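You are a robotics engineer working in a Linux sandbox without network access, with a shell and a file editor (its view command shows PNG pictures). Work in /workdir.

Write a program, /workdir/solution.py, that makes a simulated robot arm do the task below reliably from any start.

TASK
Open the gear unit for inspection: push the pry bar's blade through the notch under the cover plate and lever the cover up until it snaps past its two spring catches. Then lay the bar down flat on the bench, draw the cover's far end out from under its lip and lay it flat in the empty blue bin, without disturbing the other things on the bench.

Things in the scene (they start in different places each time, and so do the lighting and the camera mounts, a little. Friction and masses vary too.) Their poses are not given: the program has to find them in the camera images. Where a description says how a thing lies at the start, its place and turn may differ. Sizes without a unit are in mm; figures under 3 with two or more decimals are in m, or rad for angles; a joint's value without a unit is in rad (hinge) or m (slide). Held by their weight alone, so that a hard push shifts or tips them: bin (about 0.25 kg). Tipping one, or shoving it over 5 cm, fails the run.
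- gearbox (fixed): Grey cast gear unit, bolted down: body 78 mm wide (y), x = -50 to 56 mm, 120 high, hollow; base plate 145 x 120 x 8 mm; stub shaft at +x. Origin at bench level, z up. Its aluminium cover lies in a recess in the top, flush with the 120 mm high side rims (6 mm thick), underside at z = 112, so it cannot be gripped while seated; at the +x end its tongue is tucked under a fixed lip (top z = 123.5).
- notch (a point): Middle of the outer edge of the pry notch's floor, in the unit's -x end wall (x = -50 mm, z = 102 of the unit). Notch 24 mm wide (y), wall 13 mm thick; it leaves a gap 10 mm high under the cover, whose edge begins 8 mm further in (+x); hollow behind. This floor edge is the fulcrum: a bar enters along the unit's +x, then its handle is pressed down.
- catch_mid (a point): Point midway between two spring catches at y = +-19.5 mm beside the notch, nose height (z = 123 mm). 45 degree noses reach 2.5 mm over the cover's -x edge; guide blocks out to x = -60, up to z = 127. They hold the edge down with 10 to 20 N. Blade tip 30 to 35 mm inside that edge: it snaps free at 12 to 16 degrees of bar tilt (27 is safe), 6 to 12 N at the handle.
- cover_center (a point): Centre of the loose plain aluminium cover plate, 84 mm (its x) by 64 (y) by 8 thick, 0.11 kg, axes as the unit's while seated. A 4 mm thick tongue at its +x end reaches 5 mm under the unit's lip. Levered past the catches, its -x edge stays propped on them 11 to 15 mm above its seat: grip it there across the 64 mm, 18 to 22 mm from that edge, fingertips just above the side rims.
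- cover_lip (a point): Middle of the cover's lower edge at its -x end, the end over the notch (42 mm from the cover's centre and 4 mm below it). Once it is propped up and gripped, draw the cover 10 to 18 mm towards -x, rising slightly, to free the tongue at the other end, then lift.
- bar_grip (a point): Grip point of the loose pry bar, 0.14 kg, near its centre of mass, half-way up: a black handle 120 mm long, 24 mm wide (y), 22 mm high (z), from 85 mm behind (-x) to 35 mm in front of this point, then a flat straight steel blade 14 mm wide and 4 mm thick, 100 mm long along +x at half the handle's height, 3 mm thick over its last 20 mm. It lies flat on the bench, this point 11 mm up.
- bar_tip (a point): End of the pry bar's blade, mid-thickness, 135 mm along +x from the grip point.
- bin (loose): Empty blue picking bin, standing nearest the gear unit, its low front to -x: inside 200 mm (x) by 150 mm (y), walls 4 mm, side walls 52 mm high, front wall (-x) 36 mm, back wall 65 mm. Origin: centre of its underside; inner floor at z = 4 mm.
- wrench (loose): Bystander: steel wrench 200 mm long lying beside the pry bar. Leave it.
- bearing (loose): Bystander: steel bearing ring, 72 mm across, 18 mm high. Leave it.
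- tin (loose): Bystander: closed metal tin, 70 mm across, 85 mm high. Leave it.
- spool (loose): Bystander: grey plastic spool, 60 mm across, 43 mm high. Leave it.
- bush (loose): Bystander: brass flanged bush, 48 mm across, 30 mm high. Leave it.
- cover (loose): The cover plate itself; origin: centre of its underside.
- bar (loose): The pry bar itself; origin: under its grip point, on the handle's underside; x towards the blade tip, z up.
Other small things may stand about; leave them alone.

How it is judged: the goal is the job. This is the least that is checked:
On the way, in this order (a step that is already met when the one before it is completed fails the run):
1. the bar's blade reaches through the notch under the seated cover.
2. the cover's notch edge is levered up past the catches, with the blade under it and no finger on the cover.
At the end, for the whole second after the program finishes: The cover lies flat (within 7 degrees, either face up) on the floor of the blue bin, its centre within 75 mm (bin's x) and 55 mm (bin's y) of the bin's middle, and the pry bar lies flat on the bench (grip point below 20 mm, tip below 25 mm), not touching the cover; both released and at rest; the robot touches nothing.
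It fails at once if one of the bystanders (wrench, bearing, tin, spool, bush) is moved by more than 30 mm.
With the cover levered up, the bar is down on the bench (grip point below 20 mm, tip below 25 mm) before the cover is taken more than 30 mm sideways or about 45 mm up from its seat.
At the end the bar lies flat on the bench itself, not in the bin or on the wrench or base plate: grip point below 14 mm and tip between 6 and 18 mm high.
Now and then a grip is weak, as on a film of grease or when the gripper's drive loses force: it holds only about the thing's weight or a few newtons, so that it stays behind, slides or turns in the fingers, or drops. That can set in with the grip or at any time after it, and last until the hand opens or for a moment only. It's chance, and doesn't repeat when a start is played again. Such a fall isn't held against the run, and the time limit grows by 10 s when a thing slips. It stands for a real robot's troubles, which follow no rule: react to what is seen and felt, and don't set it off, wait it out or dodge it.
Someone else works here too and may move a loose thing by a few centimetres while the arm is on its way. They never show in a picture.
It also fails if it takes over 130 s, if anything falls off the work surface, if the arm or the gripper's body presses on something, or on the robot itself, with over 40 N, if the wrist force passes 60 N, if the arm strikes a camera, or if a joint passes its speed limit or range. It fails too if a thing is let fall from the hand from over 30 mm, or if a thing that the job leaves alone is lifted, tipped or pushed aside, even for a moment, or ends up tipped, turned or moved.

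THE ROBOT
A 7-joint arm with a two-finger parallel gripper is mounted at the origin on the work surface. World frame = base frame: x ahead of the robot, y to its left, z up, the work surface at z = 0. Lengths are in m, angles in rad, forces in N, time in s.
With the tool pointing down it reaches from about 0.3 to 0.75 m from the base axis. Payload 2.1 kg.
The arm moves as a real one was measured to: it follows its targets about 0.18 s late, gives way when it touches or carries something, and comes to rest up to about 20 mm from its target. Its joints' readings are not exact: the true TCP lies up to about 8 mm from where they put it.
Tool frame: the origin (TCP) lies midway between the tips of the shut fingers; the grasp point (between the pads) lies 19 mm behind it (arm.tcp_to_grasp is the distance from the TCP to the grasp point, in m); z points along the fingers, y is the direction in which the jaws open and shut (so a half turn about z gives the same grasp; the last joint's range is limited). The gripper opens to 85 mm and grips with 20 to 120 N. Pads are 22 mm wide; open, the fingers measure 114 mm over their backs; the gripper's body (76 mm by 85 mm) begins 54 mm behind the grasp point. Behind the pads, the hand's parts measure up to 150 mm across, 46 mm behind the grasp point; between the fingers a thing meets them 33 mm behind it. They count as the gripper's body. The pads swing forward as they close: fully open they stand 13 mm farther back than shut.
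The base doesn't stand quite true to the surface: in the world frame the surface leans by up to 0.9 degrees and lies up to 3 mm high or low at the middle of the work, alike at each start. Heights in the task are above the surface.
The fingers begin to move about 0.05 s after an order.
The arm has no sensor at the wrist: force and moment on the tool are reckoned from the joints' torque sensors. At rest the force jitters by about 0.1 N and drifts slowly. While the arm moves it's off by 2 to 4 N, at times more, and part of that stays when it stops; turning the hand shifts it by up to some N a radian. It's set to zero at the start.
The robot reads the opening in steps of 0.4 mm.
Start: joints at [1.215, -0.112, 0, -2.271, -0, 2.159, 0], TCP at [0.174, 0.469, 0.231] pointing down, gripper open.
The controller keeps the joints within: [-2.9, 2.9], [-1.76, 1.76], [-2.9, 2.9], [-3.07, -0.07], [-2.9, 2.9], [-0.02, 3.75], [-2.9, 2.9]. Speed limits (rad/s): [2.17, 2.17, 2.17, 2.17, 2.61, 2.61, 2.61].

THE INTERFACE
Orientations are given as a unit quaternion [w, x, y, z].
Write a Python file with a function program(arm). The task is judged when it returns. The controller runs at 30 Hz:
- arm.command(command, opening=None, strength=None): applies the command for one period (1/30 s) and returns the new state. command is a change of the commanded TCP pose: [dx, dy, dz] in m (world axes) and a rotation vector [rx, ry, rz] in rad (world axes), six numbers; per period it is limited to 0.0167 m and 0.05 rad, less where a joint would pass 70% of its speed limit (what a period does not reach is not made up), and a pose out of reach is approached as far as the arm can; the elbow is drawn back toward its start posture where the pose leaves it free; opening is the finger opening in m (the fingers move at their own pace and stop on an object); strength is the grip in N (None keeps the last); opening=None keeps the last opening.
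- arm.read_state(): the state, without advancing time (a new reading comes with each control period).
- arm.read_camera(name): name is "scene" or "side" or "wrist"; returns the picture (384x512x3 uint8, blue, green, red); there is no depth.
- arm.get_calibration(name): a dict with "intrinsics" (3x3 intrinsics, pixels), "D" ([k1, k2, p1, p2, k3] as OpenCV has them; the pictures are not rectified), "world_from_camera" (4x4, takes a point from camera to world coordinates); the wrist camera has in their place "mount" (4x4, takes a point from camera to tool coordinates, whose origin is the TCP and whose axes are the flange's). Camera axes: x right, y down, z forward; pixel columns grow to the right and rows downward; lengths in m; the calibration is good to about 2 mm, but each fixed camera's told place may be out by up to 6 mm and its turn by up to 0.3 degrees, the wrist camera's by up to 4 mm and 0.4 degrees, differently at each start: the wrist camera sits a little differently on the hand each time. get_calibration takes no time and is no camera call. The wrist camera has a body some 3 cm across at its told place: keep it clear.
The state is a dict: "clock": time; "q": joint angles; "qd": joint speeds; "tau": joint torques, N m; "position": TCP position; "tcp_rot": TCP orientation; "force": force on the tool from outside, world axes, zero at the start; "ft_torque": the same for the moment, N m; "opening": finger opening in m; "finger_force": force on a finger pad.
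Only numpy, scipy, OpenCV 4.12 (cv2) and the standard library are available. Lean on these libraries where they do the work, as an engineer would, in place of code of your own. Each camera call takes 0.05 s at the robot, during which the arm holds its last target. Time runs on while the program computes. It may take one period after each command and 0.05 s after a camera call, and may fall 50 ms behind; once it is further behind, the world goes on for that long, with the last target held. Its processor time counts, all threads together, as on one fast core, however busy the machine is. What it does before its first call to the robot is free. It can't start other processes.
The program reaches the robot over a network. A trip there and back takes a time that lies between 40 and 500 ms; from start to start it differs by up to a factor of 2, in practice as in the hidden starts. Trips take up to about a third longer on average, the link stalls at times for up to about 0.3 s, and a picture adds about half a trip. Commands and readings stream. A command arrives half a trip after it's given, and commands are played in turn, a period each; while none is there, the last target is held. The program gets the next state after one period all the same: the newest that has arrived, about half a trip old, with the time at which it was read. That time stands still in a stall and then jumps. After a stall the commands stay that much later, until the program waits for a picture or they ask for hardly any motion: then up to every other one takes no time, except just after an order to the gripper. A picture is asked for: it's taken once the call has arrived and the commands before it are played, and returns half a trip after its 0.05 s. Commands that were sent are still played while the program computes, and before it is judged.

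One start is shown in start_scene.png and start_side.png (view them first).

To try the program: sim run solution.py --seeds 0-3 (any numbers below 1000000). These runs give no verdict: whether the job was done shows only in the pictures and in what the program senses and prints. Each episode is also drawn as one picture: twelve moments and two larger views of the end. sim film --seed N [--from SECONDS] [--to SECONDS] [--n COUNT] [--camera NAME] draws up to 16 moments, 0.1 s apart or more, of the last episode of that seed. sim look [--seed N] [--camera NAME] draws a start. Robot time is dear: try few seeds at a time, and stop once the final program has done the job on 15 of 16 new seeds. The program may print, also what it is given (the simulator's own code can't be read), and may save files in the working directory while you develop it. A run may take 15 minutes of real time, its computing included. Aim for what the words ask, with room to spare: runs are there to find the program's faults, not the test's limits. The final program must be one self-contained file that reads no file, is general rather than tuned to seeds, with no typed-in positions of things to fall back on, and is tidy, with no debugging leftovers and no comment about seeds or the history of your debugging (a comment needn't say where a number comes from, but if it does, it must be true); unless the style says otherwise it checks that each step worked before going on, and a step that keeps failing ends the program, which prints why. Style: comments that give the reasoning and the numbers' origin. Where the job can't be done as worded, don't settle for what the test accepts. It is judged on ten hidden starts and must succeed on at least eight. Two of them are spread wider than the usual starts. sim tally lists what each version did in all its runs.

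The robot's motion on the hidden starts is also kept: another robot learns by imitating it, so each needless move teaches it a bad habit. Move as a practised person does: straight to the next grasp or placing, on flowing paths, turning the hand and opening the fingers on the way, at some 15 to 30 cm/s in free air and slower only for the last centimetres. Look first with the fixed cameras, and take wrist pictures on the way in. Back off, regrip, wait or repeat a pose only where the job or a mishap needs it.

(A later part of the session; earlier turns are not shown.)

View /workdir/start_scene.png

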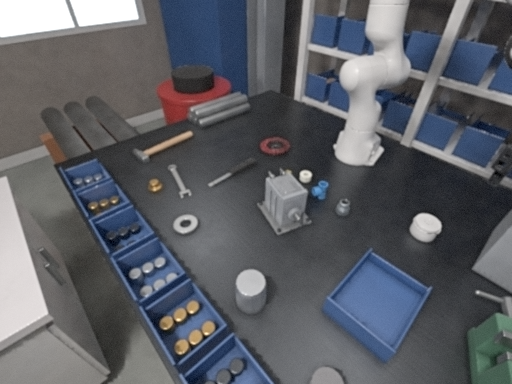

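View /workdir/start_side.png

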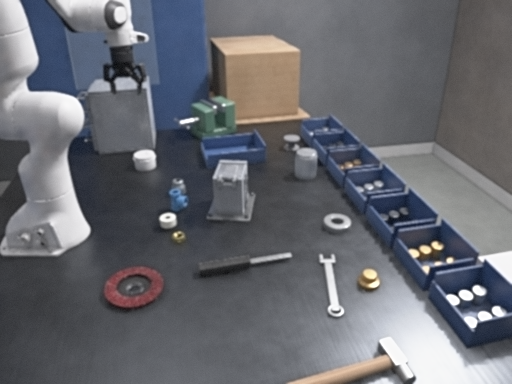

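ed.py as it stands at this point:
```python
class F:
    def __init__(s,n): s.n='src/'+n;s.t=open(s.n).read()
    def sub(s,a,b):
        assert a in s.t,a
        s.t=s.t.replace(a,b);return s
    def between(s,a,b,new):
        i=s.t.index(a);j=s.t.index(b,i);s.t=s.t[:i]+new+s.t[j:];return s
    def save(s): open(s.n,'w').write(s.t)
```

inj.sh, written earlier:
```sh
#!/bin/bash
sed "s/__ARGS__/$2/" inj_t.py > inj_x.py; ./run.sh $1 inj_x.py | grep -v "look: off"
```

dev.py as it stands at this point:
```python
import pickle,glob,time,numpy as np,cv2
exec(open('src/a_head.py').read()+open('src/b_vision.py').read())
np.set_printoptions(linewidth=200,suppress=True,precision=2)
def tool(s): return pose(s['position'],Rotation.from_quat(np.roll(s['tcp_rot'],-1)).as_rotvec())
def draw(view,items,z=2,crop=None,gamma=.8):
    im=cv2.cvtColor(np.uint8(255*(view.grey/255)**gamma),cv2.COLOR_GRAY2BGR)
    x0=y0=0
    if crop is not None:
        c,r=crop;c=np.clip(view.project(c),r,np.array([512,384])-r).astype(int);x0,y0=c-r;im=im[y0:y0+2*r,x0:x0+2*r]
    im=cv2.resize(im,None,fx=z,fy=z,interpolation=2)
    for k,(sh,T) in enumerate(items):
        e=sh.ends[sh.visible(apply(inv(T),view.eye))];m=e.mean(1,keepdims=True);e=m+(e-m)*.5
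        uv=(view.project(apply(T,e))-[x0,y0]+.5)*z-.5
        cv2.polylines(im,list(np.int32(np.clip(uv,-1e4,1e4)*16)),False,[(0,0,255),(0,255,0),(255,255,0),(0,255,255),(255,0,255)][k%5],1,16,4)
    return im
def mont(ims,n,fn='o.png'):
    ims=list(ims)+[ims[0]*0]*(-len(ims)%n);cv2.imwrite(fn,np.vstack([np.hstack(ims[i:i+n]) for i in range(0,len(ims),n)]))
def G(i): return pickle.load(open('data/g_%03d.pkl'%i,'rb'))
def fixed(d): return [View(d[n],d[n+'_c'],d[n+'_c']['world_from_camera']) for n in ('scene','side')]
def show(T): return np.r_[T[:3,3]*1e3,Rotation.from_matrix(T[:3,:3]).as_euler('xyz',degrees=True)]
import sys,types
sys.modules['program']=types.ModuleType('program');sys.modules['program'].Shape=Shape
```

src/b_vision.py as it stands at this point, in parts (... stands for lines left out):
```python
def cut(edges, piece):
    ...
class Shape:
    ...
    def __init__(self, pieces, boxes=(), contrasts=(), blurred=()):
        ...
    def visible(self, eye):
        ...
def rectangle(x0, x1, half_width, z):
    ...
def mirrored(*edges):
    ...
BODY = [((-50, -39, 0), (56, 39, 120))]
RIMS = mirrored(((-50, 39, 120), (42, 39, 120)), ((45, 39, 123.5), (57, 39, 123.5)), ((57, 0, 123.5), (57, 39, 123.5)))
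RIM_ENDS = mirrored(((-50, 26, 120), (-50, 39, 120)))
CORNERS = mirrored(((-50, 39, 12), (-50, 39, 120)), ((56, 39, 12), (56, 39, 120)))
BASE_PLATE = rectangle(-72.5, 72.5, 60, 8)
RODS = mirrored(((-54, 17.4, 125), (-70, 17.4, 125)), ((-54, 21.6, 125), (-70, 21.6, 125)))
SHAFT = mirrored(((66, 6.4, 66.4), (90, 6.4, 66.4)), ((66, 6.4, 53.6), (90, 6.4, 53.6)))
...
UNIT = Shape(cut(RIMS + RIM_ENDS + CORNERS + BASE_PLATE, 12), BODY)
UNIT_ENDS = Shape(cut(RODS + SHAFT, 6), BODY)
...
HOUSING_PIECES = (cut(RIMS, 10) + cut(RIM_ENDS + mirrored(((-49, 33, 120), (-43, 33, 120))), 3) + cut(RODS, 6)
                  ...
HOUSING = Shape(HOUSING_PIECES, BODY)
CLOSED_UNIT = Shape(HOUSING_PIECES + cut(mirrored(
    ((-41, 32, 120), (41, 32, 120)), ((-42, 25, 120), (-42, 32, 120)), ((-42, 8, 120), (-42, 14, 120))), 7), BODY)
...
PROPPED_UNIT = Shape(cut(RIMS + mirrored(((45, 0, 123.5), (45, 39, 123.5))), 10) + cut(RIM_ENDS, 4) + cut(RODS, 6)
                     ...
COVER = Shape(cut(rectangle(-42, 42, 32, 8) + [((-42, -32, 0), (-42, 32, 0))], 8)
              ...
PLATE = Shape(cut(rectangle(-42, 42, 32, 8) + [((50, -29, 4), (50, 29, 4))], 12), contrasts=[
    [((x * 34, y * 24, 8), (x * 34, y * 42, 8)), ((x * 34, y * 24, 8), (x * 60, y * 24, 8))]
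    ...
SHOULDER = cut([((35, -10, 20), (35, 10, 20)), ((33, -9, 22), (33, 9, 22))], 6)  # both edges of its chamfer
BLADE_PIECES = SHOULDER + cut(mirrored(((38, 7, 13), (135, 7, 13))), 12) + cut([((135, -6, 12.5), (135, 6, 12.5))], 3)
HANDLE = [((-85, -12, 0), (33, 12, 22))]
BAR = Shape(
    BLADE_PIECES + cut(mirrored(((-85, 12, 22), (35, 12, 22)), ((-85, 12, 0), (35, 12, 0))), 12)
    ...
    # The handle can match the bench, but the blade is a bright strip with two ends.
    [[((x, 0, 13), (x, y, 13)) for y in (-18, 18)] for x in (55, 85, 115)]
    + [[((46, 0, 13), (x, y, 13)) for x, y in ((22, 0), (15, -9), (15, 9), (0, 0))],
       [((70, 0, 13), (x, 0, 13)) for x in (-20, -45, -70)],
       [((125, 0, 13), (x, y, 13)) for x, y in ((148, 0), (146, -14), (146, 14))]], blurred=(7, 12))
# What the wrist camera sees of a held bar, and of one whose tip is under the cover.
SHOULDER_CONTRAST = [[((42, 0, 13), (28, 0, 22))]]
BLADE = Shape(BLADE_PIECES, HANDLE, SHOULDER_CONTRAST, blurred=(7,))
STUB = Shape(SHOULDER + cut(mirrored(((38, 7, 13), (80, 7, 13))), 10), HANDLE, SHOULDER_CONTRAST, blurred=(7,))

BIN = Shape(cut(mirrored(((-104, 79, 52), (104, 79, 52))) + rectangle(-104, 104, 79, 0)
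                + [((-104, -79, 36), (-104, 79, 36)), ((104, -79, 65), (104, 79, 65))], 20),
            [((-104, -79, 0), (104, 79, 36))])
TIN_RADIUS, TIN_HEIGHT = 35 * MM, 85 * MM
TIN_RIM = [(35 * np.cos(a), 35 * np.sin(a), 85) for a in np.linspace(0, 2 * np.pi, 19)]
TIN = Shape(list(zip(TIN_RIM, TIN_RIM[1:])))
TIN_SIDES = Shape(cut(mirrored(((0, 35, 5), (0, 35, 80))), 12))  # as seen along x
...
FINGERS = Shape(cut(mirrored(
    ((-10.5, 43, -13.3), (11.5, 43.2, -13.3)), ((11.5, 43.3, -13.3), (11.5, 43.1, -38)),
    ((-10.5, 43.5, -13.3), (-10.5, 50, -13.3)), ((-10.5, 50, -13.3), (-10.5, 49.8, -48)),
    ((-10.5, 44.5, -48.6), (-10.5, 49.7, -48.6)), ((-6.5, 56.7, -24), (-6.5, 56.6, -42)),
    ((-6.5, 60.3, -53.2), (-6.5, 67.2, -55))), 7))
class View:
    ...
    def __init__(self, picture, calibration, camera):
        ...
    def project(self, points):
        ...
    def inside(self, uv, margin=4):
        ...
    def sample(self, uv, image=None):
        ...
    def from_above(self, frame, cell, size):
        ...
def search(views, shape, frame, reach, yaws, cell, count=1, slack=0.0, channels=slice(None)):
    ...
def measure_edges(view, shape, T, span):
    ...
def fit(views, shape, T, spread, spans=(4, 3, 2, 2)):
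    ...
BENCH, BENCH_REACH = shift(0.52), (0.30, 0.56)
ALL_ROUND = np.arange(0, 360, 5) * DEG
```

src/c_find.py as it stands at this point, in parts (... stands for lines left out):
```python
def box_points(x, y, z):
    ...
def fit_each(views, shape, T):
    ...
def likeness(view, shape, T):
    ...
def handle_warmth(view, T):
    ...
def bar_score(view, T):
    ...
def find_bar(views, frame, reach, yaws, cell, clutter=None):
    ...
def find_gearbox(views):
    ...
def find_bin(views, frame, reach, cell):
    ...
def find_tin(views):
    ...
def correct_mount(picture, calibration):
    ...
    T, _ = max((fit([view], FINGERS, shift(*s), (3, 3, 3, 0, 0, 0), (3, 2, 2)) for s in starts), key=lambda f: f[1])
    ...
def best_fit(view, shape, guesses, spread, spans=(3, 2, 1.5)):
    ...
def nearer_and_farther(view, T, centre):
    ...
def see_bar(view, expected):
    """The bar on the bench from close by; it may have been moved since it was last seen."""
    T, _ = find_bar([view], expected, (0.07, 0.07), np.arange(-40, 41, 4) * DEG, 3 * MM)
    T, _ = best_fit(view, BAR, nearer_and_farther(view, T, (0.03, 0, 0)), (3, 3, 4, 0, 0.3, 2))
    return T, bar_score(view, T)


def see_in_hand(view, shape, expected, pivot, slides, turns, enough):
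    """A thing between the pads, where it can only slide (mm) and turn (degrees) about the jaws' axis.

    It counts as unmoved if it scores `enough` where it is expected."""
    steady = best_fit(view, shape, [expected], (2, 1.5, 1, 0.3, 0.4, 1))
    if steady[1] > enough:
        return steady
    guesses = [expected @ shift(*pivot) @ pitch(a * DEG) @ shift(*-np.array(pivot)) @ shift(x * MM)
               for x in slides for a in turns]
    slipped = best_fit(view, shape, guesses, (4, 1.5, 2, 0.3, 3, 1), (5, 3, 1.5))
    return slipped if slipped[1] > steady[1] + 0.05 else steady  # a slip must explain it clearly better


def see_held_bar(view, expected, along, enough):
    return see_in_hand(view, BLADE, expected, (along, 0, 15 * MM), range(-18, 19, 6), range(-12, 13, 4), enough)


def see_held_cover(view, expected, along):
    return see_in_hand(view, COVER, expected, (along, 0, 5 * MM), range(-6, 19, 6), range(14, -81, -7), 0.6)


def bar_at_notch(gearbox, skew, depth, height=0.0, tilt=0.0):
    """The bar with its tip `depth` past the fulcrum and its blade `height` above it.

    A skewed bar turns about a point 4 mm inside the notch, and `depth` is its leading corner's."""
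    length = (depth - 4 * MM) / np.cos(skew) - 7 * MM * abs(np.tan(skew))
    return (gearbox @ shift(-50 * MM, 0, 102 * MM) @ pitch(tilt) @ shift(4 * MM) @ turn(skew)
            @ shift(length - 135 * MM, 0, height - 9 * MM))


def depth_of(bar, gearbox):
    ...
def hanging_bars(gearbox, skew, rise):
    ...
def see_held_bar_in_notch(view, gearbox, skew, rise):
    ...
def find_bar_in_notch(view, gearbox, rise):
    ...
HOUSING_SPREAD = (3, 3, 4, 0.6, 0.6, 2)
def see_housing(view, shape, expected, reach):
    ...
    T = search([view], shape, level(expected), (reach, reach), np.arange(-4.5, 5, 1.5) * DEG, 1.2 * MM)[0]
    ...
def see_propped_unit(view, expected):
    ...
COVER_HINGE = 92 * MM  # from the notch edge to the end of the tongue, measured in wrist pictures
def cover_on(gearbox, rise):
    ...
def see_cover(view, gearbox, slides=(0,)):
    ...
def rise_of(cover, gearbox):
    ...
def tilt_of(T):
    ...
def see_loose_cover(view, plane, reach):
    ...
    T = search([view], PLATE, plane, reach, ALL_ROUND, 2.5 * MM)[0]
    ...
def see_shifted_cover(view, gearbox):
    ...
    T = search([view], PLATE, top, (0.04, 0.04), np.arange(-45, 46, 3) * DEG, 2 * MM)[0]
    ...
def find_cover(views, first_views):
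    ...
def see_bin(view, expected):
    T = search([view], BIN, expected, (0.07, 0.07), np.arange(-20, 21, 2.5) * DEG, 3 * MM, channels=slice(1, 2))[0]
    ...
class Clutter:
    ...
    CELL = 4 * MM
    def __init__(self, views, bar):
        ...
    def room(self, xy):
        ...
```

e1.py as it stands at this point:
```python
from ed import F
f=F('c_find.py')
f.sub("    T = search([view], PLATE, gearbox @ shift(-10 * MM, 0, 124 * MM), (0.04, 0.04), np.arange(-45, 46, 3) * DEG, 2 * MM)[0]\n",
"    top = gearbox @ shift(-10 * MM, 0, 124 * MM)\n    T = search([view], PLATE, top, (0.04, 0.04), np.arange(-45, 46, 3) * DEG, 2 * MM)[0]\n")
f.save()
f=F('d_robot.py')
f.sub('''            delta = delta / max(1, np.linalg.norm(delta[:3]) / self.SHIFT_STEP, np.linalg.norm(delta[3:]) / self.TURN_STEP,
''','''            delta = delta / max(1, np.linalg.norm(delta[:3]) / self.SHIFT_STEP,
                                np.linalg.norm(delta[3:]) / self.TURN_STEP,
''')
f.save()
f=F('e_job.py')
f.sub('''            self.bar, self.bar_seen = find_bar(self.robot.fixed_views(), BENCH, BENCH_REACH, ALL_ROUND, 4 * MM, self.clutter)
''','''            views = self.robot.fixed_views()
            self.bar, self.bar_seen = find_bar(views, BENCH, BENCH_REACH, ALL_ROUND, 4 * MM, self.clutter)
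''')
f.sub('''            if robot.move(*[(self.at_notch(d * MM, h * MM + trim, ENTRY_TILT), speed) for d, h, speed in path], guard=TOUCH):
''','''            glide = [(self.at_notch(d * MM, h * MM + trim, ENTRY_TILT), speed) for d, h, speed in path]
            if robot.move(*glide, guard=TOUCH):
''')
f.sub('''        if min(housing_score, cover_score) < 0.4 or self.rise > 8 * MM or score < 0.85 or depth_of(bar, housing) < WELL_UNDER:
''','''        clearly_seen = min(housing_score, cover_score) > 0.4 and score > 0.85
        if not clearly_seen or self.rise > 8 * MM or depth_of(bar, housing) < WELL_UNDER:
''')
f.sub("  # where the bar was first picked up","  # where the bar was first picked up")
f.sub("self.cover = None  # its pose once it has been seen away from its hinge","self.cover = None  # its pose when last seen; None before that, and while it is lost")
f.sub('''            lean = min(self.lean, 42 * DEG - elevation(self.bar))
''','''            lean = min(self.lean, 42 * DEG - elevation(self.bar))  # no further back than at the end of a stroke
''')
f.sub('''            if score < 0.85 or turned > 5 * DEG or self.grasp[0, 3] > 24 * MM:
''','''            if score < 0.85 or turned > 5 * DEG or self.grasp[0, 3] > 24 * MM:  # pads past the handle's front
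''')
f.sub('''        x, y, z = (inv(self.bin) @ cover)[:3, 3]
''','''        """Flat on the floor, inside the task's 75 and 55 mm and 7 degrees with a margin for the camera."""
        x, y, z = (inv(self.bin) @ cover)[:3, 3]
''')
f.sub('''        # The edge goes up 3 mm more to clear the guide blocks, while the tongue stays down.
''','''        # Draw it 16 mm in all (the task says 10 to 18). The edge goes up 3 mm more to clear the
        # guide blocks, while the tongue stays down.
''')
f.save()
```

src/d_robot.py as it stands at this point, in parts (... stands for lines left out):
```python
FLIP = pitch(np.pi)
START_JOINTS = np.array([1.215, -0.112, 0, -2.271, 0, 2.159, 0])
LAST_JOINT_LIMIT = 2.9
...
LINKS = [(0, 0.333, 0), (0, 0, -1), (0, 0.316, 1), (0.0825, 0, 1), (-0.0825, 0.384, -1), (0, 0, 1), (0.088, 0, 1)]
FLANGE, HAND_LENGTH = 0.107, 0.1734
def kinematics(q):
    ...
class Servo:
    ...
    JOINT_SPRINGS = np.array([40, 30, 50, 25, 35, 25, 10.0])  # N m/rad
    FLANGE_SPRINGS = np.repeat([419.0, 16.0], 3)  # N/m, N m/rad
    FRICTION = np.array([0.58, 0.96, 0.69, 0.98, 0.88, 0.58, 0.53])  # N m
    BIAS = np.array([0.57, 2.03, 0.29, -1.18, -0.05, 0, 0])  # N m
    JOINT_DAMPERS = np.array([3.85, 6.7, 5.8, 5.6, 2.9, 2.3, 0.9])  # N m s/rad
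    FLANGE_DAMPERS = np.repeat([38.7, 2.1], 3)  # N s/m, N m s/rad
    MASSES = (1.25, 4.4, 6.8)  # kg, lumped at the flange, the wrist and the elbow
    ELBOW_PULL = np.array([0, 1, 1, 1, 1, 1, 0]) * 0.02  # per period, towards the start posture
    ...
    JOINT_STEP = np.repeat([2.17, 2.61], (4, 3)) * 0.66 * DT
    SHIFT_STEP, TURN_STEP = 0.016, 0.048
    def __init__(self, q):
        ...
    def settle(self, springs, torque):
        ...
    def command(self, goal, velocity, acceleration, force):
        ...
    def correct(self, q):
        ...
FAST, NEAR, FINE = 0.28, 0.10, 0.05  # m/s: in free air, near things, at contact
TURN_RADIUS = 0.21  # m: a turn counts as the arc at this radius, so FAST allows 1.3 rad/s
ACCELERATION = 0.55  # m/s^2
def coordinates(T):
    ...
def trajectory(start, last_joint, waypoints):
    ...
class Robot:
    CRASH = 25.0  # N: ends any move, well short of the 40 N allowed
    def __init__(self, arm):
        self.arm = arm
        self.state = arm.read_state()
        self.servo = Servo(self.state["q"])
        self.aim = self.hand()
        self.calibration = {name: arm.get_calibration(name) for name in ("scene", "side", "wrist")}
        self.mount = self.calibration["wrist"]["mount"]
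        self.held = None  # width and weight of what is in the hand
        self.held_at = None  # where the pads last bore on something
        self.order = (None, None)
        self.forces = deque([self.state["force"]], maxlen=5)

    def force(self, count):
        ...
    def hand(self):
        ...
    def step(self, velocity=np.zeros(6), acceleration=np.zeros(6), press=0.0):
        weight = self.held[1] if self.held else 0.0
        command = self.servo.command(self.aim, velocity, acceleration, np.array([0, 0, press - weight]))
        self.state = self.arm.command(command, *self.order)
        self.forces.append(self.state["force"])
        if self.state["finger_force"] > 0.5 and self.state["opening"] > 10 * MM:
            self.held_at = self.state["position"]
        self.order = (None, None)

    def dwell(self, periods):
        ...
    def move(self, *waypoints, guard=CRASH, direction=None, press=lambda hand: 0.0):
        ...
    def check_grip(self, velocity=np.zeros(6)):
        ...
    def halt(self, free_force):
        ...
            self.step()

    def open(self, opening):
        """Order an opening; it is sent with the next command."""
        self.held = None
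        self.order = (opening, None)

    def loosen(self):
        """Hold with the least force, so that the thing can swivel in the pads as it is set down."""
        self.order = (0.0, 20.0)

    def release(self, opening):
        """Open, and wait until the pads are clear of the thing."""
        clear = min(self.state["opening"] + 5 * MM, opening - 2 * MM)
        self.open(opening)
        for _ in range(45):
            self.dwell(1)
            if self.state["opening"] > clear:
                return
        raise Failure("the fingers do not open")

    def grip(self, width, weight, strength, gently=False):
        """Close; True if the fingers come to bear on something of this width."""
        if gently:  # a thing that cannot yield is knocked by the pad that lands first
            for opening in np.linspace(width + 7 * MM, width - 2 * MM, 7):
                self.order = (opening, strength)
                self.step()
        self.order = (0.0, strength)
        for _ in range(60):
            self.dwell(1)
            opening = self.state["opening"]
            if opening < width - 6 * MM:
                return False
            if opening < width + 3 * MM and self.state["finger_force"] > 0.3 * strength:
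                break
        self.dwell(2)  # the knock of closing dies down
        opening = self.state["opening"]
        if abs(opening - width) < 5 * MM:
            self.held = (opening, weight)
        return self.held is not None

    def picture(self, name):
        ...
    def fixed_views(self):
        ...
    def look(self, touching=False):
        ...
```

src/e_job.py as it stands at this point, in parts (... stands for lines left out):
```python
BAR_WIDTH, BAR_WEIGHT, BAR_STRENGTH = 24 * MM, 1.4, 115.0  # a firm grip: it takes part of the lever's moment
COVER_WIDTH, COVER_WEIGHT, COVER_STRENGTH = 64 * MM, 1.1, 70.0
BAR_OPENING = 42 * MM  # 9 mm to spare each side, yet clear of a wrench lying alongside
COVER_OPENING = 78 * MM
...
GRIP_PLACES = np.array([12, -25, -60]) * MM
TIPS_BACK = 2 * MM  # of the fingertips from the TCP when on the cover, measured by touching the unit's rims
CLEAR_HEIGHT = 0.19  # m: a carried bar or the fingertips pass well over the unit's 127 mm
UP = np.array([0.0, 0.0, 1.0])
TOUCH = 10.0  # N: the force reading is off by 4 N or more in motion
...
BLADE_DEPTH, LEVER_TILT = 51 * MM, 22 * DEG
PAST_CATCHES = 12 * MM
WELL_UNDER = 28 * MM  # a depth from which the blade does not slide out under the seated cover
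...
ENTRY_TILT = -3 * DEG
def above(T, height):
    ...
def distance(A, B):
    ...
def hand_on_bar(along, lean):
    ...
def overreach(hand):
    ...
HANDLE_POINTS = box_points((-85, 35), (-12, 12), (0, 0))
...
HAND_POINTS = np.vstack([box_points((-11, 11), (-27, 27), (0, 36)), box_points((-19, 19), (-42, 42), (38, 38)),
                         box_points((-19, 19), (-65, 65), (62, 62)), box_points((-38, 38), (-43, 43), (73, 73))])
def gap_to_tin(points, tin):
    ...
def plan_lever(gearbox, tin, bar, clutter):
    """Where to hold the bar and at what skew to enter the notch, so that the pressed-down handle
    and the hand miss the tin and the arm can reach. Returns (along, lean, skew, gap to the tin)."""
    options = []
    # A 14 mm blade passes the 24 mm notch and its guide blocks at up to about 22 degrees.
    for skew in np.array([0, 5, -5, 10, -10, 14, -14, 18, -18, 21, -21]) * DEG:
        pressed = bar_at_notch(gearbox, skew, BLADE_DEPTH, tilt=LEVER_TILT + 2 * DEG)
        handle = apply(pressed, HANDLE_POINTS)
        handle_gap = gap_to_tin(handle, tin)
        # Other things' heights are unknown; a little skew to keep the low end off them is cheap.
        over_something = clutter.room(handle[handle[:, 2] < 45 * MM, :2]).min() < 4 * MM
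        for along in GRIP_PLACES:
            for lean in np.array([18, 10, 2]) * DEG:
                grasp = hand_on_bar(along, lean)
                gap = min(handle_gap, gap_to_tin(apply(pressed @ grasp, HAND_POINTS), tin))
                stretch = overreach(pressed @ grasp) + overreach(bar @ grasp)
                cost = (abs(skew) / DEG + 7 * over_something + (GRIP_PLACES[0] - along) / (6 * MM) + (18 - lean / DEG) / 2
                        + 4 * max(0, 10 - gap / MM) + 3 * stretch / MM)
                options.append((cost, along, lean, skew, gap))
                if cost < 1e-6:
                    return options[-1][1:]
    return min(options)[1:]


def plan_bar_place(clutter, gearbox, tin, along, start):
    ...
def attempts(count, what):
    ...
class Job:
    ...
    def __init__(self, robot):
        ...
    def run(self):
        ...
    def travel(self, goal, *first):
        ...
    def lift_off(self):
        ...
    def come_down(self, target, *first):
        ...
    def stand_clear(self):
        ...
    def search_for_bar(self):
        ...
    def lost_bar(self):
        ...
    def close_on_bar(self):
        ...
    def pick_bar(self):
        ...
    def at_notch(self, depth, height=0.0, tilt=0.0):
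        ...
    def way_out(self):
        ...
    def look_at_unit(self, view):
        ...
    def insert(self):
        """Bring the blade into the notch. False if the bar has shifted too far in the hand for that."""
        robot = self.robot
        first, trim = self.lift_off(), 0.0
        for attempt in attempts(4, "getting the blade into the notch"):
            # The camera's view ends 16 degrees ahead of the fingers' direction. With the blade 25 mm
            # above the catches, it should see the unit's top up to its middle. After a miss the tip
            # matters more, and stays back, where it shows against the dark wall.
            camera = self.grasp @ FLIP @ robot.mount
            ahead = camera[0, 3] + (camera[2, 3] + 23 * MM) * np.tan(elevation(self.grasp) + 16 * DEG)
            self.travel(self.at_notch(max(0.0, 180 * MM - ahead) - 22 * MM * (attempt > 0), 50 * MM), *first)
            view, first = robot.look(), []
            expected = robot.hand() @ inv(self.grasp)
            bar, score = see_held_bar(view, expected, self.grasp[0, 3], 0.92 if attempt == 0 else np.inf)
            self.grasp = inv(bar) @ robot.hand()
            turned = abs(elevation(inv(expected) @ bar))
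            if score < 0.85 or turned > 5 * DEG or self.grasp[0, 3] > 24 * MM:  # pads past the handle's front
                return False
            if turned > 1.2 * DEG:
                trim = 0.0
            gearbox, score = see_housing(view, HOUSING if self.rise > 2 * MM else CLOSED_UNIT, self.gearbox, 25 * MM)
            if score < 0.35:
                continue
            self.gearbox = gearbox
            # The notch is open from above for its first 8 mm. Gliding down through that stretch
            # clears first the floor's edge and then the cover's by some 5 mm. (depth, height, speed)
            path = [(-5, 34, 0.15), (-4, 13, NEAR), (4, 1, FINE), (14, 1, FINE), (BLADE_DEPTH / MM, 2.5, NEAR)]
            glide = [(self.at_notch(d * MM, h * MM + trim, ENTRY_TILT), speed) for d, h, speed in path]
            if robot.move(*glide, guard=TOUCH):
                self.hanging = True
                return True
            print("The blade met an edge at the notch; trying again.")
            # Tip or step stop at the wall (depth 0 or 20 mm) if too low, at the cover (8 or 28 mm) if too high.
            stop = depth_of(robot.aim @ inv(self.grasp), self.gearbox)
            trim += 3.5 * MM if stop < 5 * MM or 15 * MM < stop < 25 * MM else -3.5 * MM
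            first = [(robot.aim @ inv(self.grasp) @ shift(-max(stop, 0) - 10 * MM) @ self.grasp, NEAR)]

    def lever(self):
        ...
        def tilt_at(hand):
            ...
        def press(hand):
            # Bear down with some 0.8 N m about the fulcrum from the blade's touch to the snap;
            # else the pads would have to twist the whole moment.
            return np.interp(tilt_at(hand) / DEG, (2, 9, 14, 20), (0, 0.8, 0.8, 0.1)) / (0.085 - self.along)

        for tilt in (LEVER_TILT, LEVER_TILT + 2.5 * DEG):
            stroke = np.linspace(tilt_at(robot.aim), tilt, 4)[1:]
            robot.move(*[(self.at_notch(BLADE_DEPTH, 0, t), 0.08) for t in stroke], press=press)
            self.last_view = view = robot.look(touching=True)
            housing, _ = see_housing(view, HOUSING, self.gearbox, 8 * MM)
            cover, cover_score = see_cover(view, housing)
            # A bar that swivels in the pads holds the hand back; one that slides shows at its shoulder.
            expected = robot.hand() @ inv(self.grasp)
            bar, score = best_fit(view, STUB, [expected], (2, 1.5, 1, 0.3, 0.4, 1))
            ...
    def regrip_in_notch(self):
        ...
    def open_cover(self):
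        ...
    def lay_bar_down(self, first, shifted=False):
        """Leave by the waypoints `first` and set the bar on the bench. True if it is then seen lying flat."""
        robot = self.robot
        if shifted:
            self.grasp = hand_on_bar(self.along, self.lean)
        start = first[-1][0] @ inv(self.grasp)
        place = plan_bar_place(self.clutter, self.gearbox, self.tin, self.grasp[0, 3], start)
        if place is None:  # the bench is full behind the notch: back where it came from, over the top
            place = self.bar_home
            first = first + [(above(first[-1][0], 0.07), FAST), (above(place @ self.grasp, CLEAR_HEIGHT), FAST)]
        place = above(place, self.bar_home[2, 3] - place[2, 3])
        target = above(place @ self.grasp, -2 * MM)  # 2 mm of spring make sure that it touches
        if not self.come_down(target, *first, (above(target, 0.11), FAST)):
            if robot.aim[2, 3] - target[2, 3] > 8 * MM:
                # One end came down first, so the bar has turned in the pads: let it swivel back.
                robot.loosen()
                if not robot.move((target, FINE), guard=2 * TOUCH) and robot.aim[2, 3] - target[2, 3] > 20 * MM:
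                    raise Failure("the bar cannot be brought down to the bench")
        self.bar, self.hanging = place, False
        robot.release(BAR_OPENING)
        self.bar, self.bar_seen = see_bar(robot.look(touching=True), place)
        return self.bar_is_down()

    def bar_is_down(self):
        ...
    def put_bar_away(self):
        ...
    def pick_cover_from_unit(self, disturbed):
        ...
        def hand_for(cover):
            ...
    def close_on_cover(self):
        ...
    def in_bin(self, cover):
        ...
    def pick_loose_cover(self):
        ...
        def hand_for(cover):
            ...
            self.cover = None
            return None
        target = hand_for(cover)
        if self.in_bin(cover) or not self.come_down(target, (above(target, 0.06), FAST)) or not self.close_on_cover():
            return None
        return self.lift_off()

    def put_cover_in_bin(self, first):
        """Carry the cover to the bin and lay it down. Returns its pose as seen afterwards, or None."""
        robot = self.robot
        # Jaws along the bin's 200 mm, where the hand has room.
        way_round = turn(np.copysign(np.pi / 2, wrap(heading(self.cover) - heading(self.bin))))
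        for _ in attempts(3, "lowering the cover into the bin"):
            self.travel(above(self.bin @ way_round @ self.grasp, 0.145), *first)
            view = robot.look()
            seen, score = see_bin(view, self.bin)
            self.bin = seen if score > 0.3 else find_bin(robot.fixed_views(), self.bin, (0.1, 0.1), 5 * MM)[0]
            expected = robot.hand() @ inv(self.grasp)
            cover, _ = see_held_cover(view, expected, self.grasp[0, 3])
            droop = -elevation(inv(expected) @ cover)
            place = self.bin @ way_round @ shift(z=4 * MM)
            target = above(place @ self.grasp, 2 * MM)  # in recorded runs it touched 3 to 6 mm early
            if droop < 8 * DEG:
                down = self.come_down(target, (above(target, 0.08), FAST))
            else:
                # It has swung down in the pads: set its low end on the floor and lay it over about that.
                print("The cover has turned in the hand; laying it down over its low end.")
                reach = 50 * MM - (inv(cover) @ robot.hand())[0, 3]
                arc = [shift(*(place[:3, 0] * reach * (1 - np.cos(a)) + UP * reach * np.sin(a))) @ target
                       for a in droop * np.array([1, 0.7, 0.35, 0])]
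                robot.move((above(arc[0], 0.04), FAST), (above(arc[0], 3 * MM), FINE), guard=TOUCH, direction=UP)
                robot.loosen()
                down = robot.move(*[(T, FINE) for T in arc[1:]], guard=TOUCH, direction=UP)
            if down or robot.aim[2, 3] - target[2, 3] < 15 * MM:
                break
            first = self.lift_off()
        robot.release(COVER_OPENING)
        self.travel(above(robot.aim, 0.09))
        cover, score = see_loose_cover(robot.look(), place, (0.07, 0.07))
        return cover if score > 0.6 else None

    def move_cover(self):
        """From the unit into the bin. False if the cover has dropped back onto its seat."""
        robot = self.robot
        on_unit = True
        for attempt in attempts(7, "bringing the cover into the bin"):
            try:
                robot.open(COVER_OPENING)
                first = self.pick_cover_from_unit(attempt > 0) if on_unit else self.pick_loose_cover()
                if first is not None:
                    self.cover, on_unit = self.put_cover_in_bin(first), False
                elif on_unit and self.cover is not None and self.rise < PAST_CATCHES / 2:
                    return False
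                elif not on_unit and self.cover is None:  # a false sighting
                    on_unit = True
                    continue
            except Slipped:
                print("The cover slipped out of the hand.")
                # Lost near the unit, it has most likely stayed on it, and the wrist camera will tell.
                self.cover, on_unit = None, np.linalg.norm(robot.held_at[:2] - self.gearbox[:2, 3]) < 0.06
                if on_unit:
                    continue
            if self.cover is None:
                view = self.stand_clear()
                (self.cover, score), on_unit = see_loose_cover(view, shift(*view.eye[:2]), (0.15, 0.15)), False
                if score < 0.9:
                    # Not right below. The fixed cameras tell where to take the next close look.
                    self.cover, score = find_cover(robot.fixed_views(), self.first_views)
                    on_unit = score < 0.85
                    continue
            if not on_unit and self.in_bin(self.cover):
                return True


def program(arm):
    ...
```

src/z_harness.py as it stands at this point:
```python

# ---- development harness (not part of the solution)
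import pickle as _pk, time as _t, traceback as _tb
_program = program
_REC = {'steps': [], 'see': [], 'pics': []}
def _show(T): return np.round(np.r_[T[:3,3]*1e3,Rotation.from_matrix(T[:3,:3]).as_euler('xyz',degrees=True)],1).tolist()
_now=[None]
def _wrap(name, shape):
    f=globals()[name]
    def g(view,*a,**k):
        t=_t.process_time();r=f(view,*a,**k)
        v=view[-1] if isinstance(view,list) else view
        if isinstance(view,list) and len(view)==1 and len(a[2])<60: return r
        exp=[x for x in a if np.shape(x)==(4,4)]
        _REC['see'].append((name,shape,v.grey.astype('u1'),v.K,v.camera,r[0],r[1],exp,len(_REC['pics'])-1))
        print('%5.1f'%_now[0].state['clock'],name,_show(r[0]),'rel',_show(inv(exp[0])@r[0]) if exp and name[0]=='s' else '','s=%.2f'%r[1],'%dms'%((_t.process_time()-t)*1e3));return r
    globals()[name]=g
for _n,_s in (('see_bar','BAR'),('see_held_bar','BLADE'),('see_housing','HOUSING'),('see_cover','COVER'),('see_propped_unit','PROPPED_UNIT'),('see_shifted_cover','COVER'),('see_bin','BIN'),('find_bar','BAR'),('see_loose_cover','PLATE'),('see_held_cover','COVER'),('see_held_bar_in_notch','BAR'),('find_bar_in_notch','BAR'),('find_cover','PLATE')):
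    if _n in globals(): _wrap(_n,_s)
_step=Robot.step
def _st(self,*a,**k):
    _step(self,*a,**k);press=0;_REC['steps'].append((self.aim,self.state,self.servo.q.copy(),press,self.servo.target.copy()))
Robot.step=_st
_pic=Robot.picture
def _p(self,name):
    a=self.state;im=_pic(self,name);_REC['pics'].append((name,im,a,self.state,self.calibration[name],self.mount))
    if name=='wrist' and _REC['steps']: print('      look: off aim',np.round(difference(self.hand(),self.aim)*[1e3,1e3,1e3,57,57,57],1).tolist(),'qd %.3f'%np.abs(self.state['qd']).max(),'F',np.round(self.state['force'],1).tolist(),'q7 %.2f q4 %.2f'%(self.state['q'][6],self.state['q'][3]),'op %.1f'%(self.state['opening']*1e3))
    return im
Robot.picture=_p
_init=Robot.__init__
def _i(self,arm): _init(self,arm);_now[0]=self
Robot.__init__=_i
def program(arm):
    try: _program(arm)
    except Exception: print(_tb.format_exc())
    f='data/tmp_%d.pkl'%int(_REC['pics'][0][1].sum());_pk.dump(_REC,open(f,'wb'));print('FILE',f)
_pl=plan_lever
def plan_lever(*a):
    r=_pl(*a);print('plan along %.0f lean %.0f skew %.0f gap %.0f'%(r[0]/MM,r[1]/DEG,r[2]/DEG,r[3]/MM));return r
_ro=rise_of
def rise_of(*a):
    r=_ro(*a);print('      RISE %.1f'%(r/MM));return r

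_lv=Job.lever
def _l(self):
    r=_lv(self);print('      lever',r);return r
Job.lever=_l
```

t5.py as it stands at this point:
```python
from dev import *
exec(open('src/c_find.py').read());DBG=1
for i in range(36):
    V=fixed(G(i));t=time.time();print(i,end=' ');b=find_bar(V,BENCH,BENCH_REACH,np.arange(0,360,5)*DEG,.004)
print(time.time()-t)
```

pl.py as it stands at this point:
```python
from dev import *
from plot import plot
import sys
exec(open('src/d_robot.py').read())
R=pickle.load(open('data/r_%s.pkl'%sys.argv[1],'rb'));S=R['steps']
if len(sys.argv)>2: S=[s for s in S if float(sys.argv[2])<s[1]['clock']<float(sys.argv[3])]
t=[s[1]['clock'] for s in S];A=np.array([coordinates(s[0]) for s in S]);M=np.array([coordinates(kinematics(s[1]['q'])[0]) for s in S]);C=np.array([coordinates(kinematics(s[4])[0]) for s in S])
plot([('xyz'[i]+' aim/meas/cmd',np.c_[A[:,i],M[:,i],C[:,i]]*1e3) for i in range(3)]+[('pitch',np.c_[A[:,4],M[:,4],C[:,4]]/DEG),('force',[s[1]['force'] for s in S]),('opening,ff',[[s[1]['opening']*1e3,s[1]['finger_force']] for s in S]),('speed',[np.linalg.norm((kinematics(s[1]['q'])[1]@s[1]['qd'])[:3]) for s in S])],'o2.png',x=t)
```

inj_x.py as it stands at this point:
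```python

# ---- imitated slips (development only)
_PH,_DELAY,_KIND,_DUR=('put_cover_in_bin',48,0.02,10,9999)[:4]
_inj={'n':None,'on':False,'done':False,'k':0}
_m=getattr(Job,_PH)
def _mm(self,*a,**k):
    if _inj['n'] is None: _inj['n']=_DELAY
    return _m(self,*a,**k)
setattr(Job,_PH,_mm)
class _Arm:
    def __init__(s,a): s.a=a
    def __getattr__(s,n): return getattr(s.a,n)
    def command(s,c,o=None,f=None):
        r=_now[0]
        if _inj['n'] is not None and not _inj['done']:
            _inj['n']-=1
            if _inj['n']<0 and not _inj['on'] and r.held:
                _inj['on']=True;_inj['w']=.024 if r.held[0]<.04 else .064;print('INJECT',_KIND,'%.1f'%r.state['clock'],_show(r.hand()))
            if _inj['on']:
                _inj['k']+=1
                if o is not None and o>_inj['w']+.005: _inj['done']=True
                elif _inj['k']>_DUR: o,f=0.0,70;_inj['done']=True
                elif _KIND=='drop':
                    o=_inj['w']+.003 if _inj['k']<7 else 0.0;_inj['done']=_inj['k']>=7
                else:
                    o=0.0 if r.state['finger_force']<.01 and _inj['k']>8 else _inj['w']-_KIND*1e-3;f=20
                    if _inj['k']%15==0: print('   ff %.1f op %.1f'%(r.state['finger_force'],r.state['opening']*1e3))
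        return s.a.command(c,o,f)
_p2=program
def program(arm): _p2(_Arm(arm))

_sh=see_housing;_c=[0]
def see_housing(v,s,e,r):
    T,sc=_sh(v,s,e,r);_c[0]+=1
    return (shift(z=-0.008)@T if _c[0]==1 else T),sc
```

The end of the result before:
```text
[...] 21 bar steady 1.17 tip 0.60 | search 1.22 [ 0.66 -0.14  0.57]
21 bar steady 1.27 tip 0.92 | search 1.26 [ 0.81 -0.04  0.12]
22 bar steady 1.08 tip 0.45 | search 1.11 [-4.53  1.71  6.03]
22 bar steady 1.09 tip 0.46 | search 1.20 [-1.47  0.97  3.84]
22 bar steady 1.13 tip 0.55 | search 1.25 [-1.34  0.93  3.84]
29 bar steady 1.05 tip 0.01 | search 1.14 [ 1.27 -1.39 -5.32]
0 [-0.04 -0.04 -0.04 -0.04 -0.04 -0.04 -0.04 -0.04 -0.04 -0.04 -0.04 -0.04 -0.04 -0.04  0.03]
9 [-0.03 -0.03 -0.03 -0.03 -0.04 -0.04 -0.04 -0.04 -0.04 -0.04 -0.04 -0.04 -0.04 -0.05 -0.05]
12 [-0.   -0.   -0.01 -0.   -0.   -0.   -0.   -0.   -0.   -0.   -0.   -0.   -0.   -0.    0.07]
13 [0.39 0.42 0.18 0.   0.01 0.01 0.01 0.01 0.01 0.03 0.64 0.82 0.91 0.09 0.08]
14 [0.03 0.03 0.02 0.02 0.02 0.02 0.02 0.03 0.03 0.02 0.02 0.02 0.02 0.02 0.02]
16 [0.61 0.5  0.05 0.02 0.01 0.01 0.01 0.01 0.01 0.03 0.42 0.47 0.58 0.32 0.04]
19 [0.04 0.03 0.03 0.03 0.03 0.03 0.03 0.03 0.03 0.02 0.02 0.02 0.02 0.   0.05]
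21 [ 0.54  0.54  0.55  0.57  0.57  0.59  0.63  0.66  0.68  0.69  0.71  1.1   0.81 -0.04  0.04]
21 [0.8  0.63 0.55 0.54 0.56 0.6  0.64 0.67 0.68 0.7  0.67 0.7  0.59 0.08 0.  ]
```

```bash
cd /workdir; cat > e1.py <<'E'
from ed import F
f=F('b_vision.py')
f.sub('''BLADE = Shape(BLADE_PIECES, HANDLE, SHOULDER_CONTRAST, blurred=(7,))
''','''BLADE = Shape(BLADE_PIECES, HANDLE, SHOULDER_CONTRAST, blurred=(7,))
BLADE_ON_DARK = Shape(BLADE_PIECES, HANDLE, SHOULDER_CONTRAST + [[((132, 0, 12.5), (138, 0, 12.5))]], blurred=(7,))
''')
f.save()
f=F('c_find.py')
f.between("def see_in_hand","def bar_at_notch",'''def swivelled(T, pivot, angle):
    """A thing in the pads after turning about the jaws' axis, which passes through its point `pivot`."""
    return T @ shift(*pivot) @ pitch(angle) @ shift(*-np.array(pivot))


def confirm_held_bar(view, shape, expected):
    return best_fit(view, shape, [expected], (2, 1.5, 1, 0.3, 0.4, 1))


def see_held_bar(view, expected, along):
    """A bar that may have slid and turned in the pads. Its tip must show against something dark."""
    steady = confirm_held_bar(view, BLADE_ON_DARK, expected)
    guesses = [swivelled(expected, (along, 0, 15 * MM), a * DEG) @ shift(x * MM)
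               for x in range(-15, 16, 5) for a in range(-12, 13, 3)]
    slipped = best_fit(view, BLADE_ON_DARK, guesses, (4, 1.5, 2, 0.3, 3, 1), (5, 3, 1.5))
    return slipped if slipped[1] > steady[1] + 0.05 else steady  # a slip must explain it clearly better


def see_droop(view, expected, along):
    """Angle by which the held cover has swung down: the further, the more of the blue bin it uncovers.

    At about 115 degrees it is seen edge-on, so no more than that can be told."""
    angles = np.arange(0, 116, 5) * DEG
    far_end = np.array([(48, y, 4) for y in (-12, 0, 12)]) * MM
    uv = view.project(np.array([apply(swivelled(expected, (along, 0, 4 * MM), -a), far_end) for a in angles]))
    blue = np.median(view.sample(uv)[..., 1], axis=1) > 0.25  # the cover stays below 0.1, the bin above 0.4
    return angles[blue].max(initial=0.0)


''')
f.save()
f=F('d_robot.py')
f.sub('''        self.held_at = None''','''        self.weakened = False  # the pads' force has fallen away at some time since they closed on it
        self.held_at = None''')
f.sub('''            self.held_at = self.state["position"]
''','''            self.held_at = self.state["position"]
        self.weakened |= self.state["finger_force"] < 25.0  # the weak grips met with had 3 to 13 N
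''')
f.between("    def loosen(self):","    def release",'''    def loosen(self, width):
        """Let the thing swivel in the pads as it is set down. A lower strength does not relax a
        closed grip; an opening just under the thing's width leaves about 10 N."""
        self.order = (width - 0.25 * MM, 20.0)

    def tighten(self, strength):
        self.order = (0.0, strength)

''')
f.sub('''        self.order = (0.0, strength)
        for _ in range(60):''','''        self.tighten(strength)
        for _ in range(60):''')
f.sub("            self.held = (opening, weight)\n","            self.held, self.weakened = (opening, weight), False\n")
f.save()
f=F('e_job.py')
f.sub('''                cost = (abs(skew) / DEG + 7 * over_something + (GRIP_PLACES[0] - along) / (6 * MM) + (18 - lean / DEG) / 2
                        + 4 * max(0, 10 - gap / MM) + 3 * stretch / MM)''','''                # In degrees of skew: 10 mm of gap and the reach come first, the usual grip second.
                cost = (abs(skew) / DEG + 7 * over_something + (GRIP_PLACES[0] - along) / (6 * MM)
                        + (18 - lean / DEG) / 2 + 4 * max(0, 10 - gap / MM) + 3 * stretch / MM)''')
f.between("        for attempt in attempts(4, \"getting the blade","            gearbox, score = see_housing(view, HOUSING if",'''        for attempt in attempts(5, "getting the blade into the notch"):
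            # The camera's view ends 16 degrees ahead of the fingers' direction. With the blade 25 mm
            # above the catches, it should see the unit's top up to its middle. When the grip is in
            # doubt the tip matters more, and stays back, where it shows against the dark wall.
            in_doubt = attempt > 0 or robot.weakened
            camera = self.grasp @ FLIP @ robot.mount
            ahead = camera[0, 3] + (camera[2, 3] + 23 * MM) * np.tan(elevation(self.grasp) + 16 * DEG)
            self.travel(self.at_notch(max(0.0, 180 * MM - ahead) - 22 * MM * in_doubt, 50 * MM), *first)
            view, first = robot.look(), []
            expected = robot.hand() @ inv(self.grasp)
            if in_doubt:
                bar, score = see_held_bar(view, expected, self.grasp[0, 3])
            else:
                bar, score = confirm_held_bar(view, BLADE, expected)
                if score < 0.8 or robot.weakened:
                    continue
            self.grasp = inv(bar) @ robot.hand()
            turned = abs(elevation(inv(expected) @ bar))
            if score < 0.75 or turned > 5 * DEG or self.grasp[0, 3] > 24 * MM:  # pads past the handle's front
                return False
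            if turned > 1.2 * DEG:  # that explains a miss
                trim = 0.0
''')
f.sub("bar, score = best_fit(view, STUB, [expected], (2, 1.5, 1, 0.3, 0.4, 1))","bar, score = confirm_held_bar(view, STUB, expected)")
f.sub("                robot.loosen()\n                if not robot.move((target, FINE)","                robot.loosen(BAR_WIDTH)\n                if not robot.move((target, FINE)")
f.between("    def put_cover_in_bin","    def move_cover",'''    def lower_cover(self, place, droop):
        """Bring the held cover down flat at `place`. True if it is within 15 mm of that."""
        robot = self.robot
        target = above(place @ self.grasp, 2 * MM)  # in recorded runs it touched 3 to 6 mm early
        if droop < 30 * DEG:
            if not self.come_down(target, (above(target, 0.08), FAST)) and robot.aim[2, 3] - target[2, 3] > 8 * MM:
                robot.loosen(COVER_WIDTH)  # its far end came down first
                robot.move((target, FINE), guard=TOUCH, direction=UP)
        else:
            # Stand its low end on the floor and lay it over about that end, so that it does not drag
            # the bin. Swung past the vertical, it goes over onto its back, which is allowed.
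            print("The cover has turned in the hand; laying it down over its low end.")
            reach = 50 * MM - self.grasp[0, 3]
            along = place[:3, 0]
            if droop > 95 * DEG:
                target, along, droop = shift(*-2 * self.grasp[0, 3] * along) @ target, -along, np.pi - droop
            arc = [shift(*(along * (reach * (1 - np.cos(a)) - 10 * MM) + UP * reach * np.sin(a))) @ target
                   for a in droop * np.array([1, 0.75, 0.5, 0.25, 0])]
            robot.move((above(arc[0], 0.03), FAST), (arc[0], FINE), guard=TOUCH, direction=UP)
            robot.loosen(COVER_WIDTH)
            robot.move(*[(T, NEAR) for T in arc[1:-1]], (arc[-1], FINE), guard=TOUCH, direction=UP)
        return robot.aim[2, 3] - target[2, 3] < 15 * MM

    def put_cover_in_bin(self, first):
        """Carry the cover to the bin and lay it down. Returns its pose as seen afterwards, or None."""
        robot = self.robot
        # Jaws along the bin's 200 mm, where the hand has room.
        way_round = turn(np.copysign(np.pi / 2, wrap(heading(self.cover) - heading(self.bin))))
        for _ in attempts(3, "lowering the cover into the bin"):
            self.travel(above(self.bin @ way_round @ self.grasp, 0.145), *first)
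            view = robot.look()
            seen, score = see_bin(view, self.bin)
            self.bin = seen if score > 0.3 else find_bin(robot.fixed_views(), self.bin, (0.1, 0.1), 5 * MM)[0]
            place = self.bin @ way_round @ shift(z=4 * MM)
            if self.lower_cover(place, see_droop(view, robot.hand() @ inv(self.grasp), self.grasp[0, 3])):
                break
            robot.tighten(COVER_STRENGTH)
            first = self.lift_off()
        robot.release(COVER_OPENING)
        self.travel(above(robot.aim, 0.09))
        view = robot.look()
        seen, score = see_bin(view, self.bin)
        if score > 0.4:
            self.bin = seen
        cover, score = see_loose_cover(view, place, (0.07, 0.07))
        return cover if score > 0.6 else None

''')
f.save()
f=F('z_harness.py');f.sub("('see_held_cover','COVER'),","");f.t+='''
_sd=see_droop
def see_droop(*a):
    r=_sd(*a);print('      DROOP %.0f'%(r/DEG));return r
_ch=confirm_held_bar
def confirm_held_bar(*a):
    r=_ch(*a);print('      confirm %.2f'%r[1]);return r
''';f.save()
E
python3 e1.py; python3 - <<'E'
exec(open('/workdir/dev.py').read())
exec(open('src/c_find.py').read())
for seed in 21,22:
  R=pickle.load(open('data/r_%s.pkl'%seed,'rb'))
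  for s in [s for s in R['see'] if s[0]=='see_held_bar'][1:]:
    p=R['pics'][s[8]];v=View(p[1],p[4],s[4]);E=s[7][0];T,sc=see_held_bar(v,E,.012);print(seed,show(inv(E)@T),sc)
E
./inj.sh 21 "'put_cover_in_bin',48,0.02,10"; ./inj.sh 23 "'put_cover_in_bin',48,0.02,6"
```

```text
21 [ 0.78 -0.02 -0.11 -0.    0.05  0.02] 1.2719043724466506
22 [-1.24 -0.18  2.01 -0.    8.88 -0.04] 1.1843253099457187
22 [-1.31 -0.04  0.57 -0.    3.68 -0.09] 1.253219268166804
seed 21: ran (31.67 s, 1.02 s of it while the program computed)
  peaks (forces smoothed over 0.04 s; joint_speed as a share of its limit): {'wrist_N': 9.2, 'joint_speed': 0.34}
  printed:
      1.3 find_bar [626.6, -297.4, 0.0, -0.0, -0.0, 63.9] rel  s=1.09 467ms
    plan along 12 lean 18 skew 0 gap 222
      6.6 see_bar [626.0, -300.5, 0.4, 0.0, 0.0, 62.8] rel [-3.1, -0.8, 0.4, 0.0, 0.0, -1.1] s=1.29 59ms
          confirm 1.15
     11.0 see_housing [659.0, 75.9, 1.6, -0.5, 0.1, 71.6] rel [2.8, -7.1, 1.6, -0.5, 0.1, -1.6] s=0.66 19ms
     14.6 see_housing [660.8, 82.4, -2.4, 0.1, -0.1, 72.6] rel [6.7, 0.3, -4.0, 0.6, -0.1, 1.0] s=0.57 15ms
     14.6 see_cover [661.9, 83.5, 118.5, 0.1, 10.3, 73.0] rel [1.5, -0.4, 120.9, -0.0, 10.4, 0.4] s=0.55 19ms
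          confirm 1.22
          RISE 16.5
          lever True
     18.1 see_bar [558.3, -228.2, 1.0, 0.0, -0.0, 57.1] rel [-0.3, -1.3, 0.7, 0.0, -0.0, 0.5] s=1.27 55ms
     21.0 see_propped_unit [659.6, 73.5, 2.3, -0.3, -0.0, 71.8] rel [-2.1, -1.4, 0.7, 0.2, -0.1, 0.2] s=0.59 35ms
          RISE 12.0
    INJECT 0.02 24.1 [619.5, 81.6, 170.7, -0.2, 0.2, 74.2]
     26.0 see_bin [425.8, 411.4, -1.7, 0.0, 0.0, -0.6] rel [12.3, 6.9, -1.7, 0.0, 0.0, -0.7] s=0.43 7ms
          DROOP 115
    The cover has turned in the hand; laying it down over its low end.
     30.2 see_bin [425.4, 406.9, -1.3, 0.0, 0.0, 1.7] rel [-0.4, -4.5, 0.4, 0.0, 0.0, 2.3] s=0.60 7ms
     30.2 see_loose_cover [429.6, 384.7, 3.0, -0.1, 0.3, 89.4] rel [-26.7, -4.1, 0.7, -0.1, 0.3, 0.0] s=0.94 23ms
    Done: the cover is in the bin and the bar on the bench.
seed 21 drawn, picture: /workdir/pics/film_86_21.png
1 run
seed 23: ran (33.51 s, 1.12 s of it while the program computed)
  peaks (forces smoothed over 0.04 s; joint_speed as a share of its limit): {'wrist_N': 9.09, 'joint_speed': 0.59}; upsets: ['bar was moved 27 mm at 5.2 s']
  printed:
      1.6 find_bar [613.8, -187.0, -0.0, 0.0, 0.0, 174.9] rel  s=1.00 427ms
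    plan along 12 lean 18 skew 0 gap 220
      6.8 see_bar [642.6, -175.3, 1.3, -0.0, -0.0, 174.8] rel [-27.7, -14.2, 1.3, -0.0, -0.0, -0.1] s=1.20 71ms
          confirm 1.08
     11.7 see_housing [562.6, 95.7, 0.9, -0.1, 0.1, 72.9] rel [0.4, -9.0, 0.9, -0.1, 0.1, -1.5] s=0.60 19ms
     15.5 see_housing [561.5, 97.6, 3.2, 0.1, 0.0, 73.3] rel [1.5, 1.6, 2.2, 0.2, -0.0, 0.4] s=0.54 20ms
     15.5 see_cover [561.9, 99.3, 128.2, 0.1, 15.1, 73.2] rel [1.6, 0.3, 125.1, -0.0, 15.0, -0.2] s=0.45 19ms
          confirm 1.14
          RISE 24.0
          lever True
     19.6 see_bar [348.5, -225.9, 2.4, 0.0, -0.0, 72.6] rel [-1.0, -2.6, 1.1, 0.0, -0.0, -0.3] s=1.26 63ms
     23.0 see_propped_unit [564.0, 93.5, 2.4, -0.5, -0.3, 72.8] rel [-1.7, -2.0, 1.4, -0.4, -0.4, -0.1] s=0.66 43ms
          RISE 12.0
    INJECT 0.02 26.2 [553.9, 92.9, 170.2, -0.3, 0.1, 75.1]
     27.6 see_bin [581.3, 336.2, -2.9, -0.0, 0.0, -2.7] rel [11.9, -0.4, -2.9, 0.0, 0.0, -1.2] s=0.69 8ms
          DROOP 115
    The cover has turned in the hand; laying it down over its low end.
     31.9 see_bin [583.8, 374.8, -0.3, -0.0, 0.0, -2.7] rel [0.7, 38.7, 2.6, -0.0, -0.0, 0.0] s=0.49 7ms
     31.9 see_loose_cover [588.2, 395.5, 11.8, 0.0, 0.0, 87.3] rel [59.6, -4.1, 10.7, -0.0, -0.0, 0.0] s=1.20 79ms
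    Done: the cover is in the bin and the bar on the bench.
seed 23 drawn, picture: /workdir/pics/film_87_23.png
1 run
```

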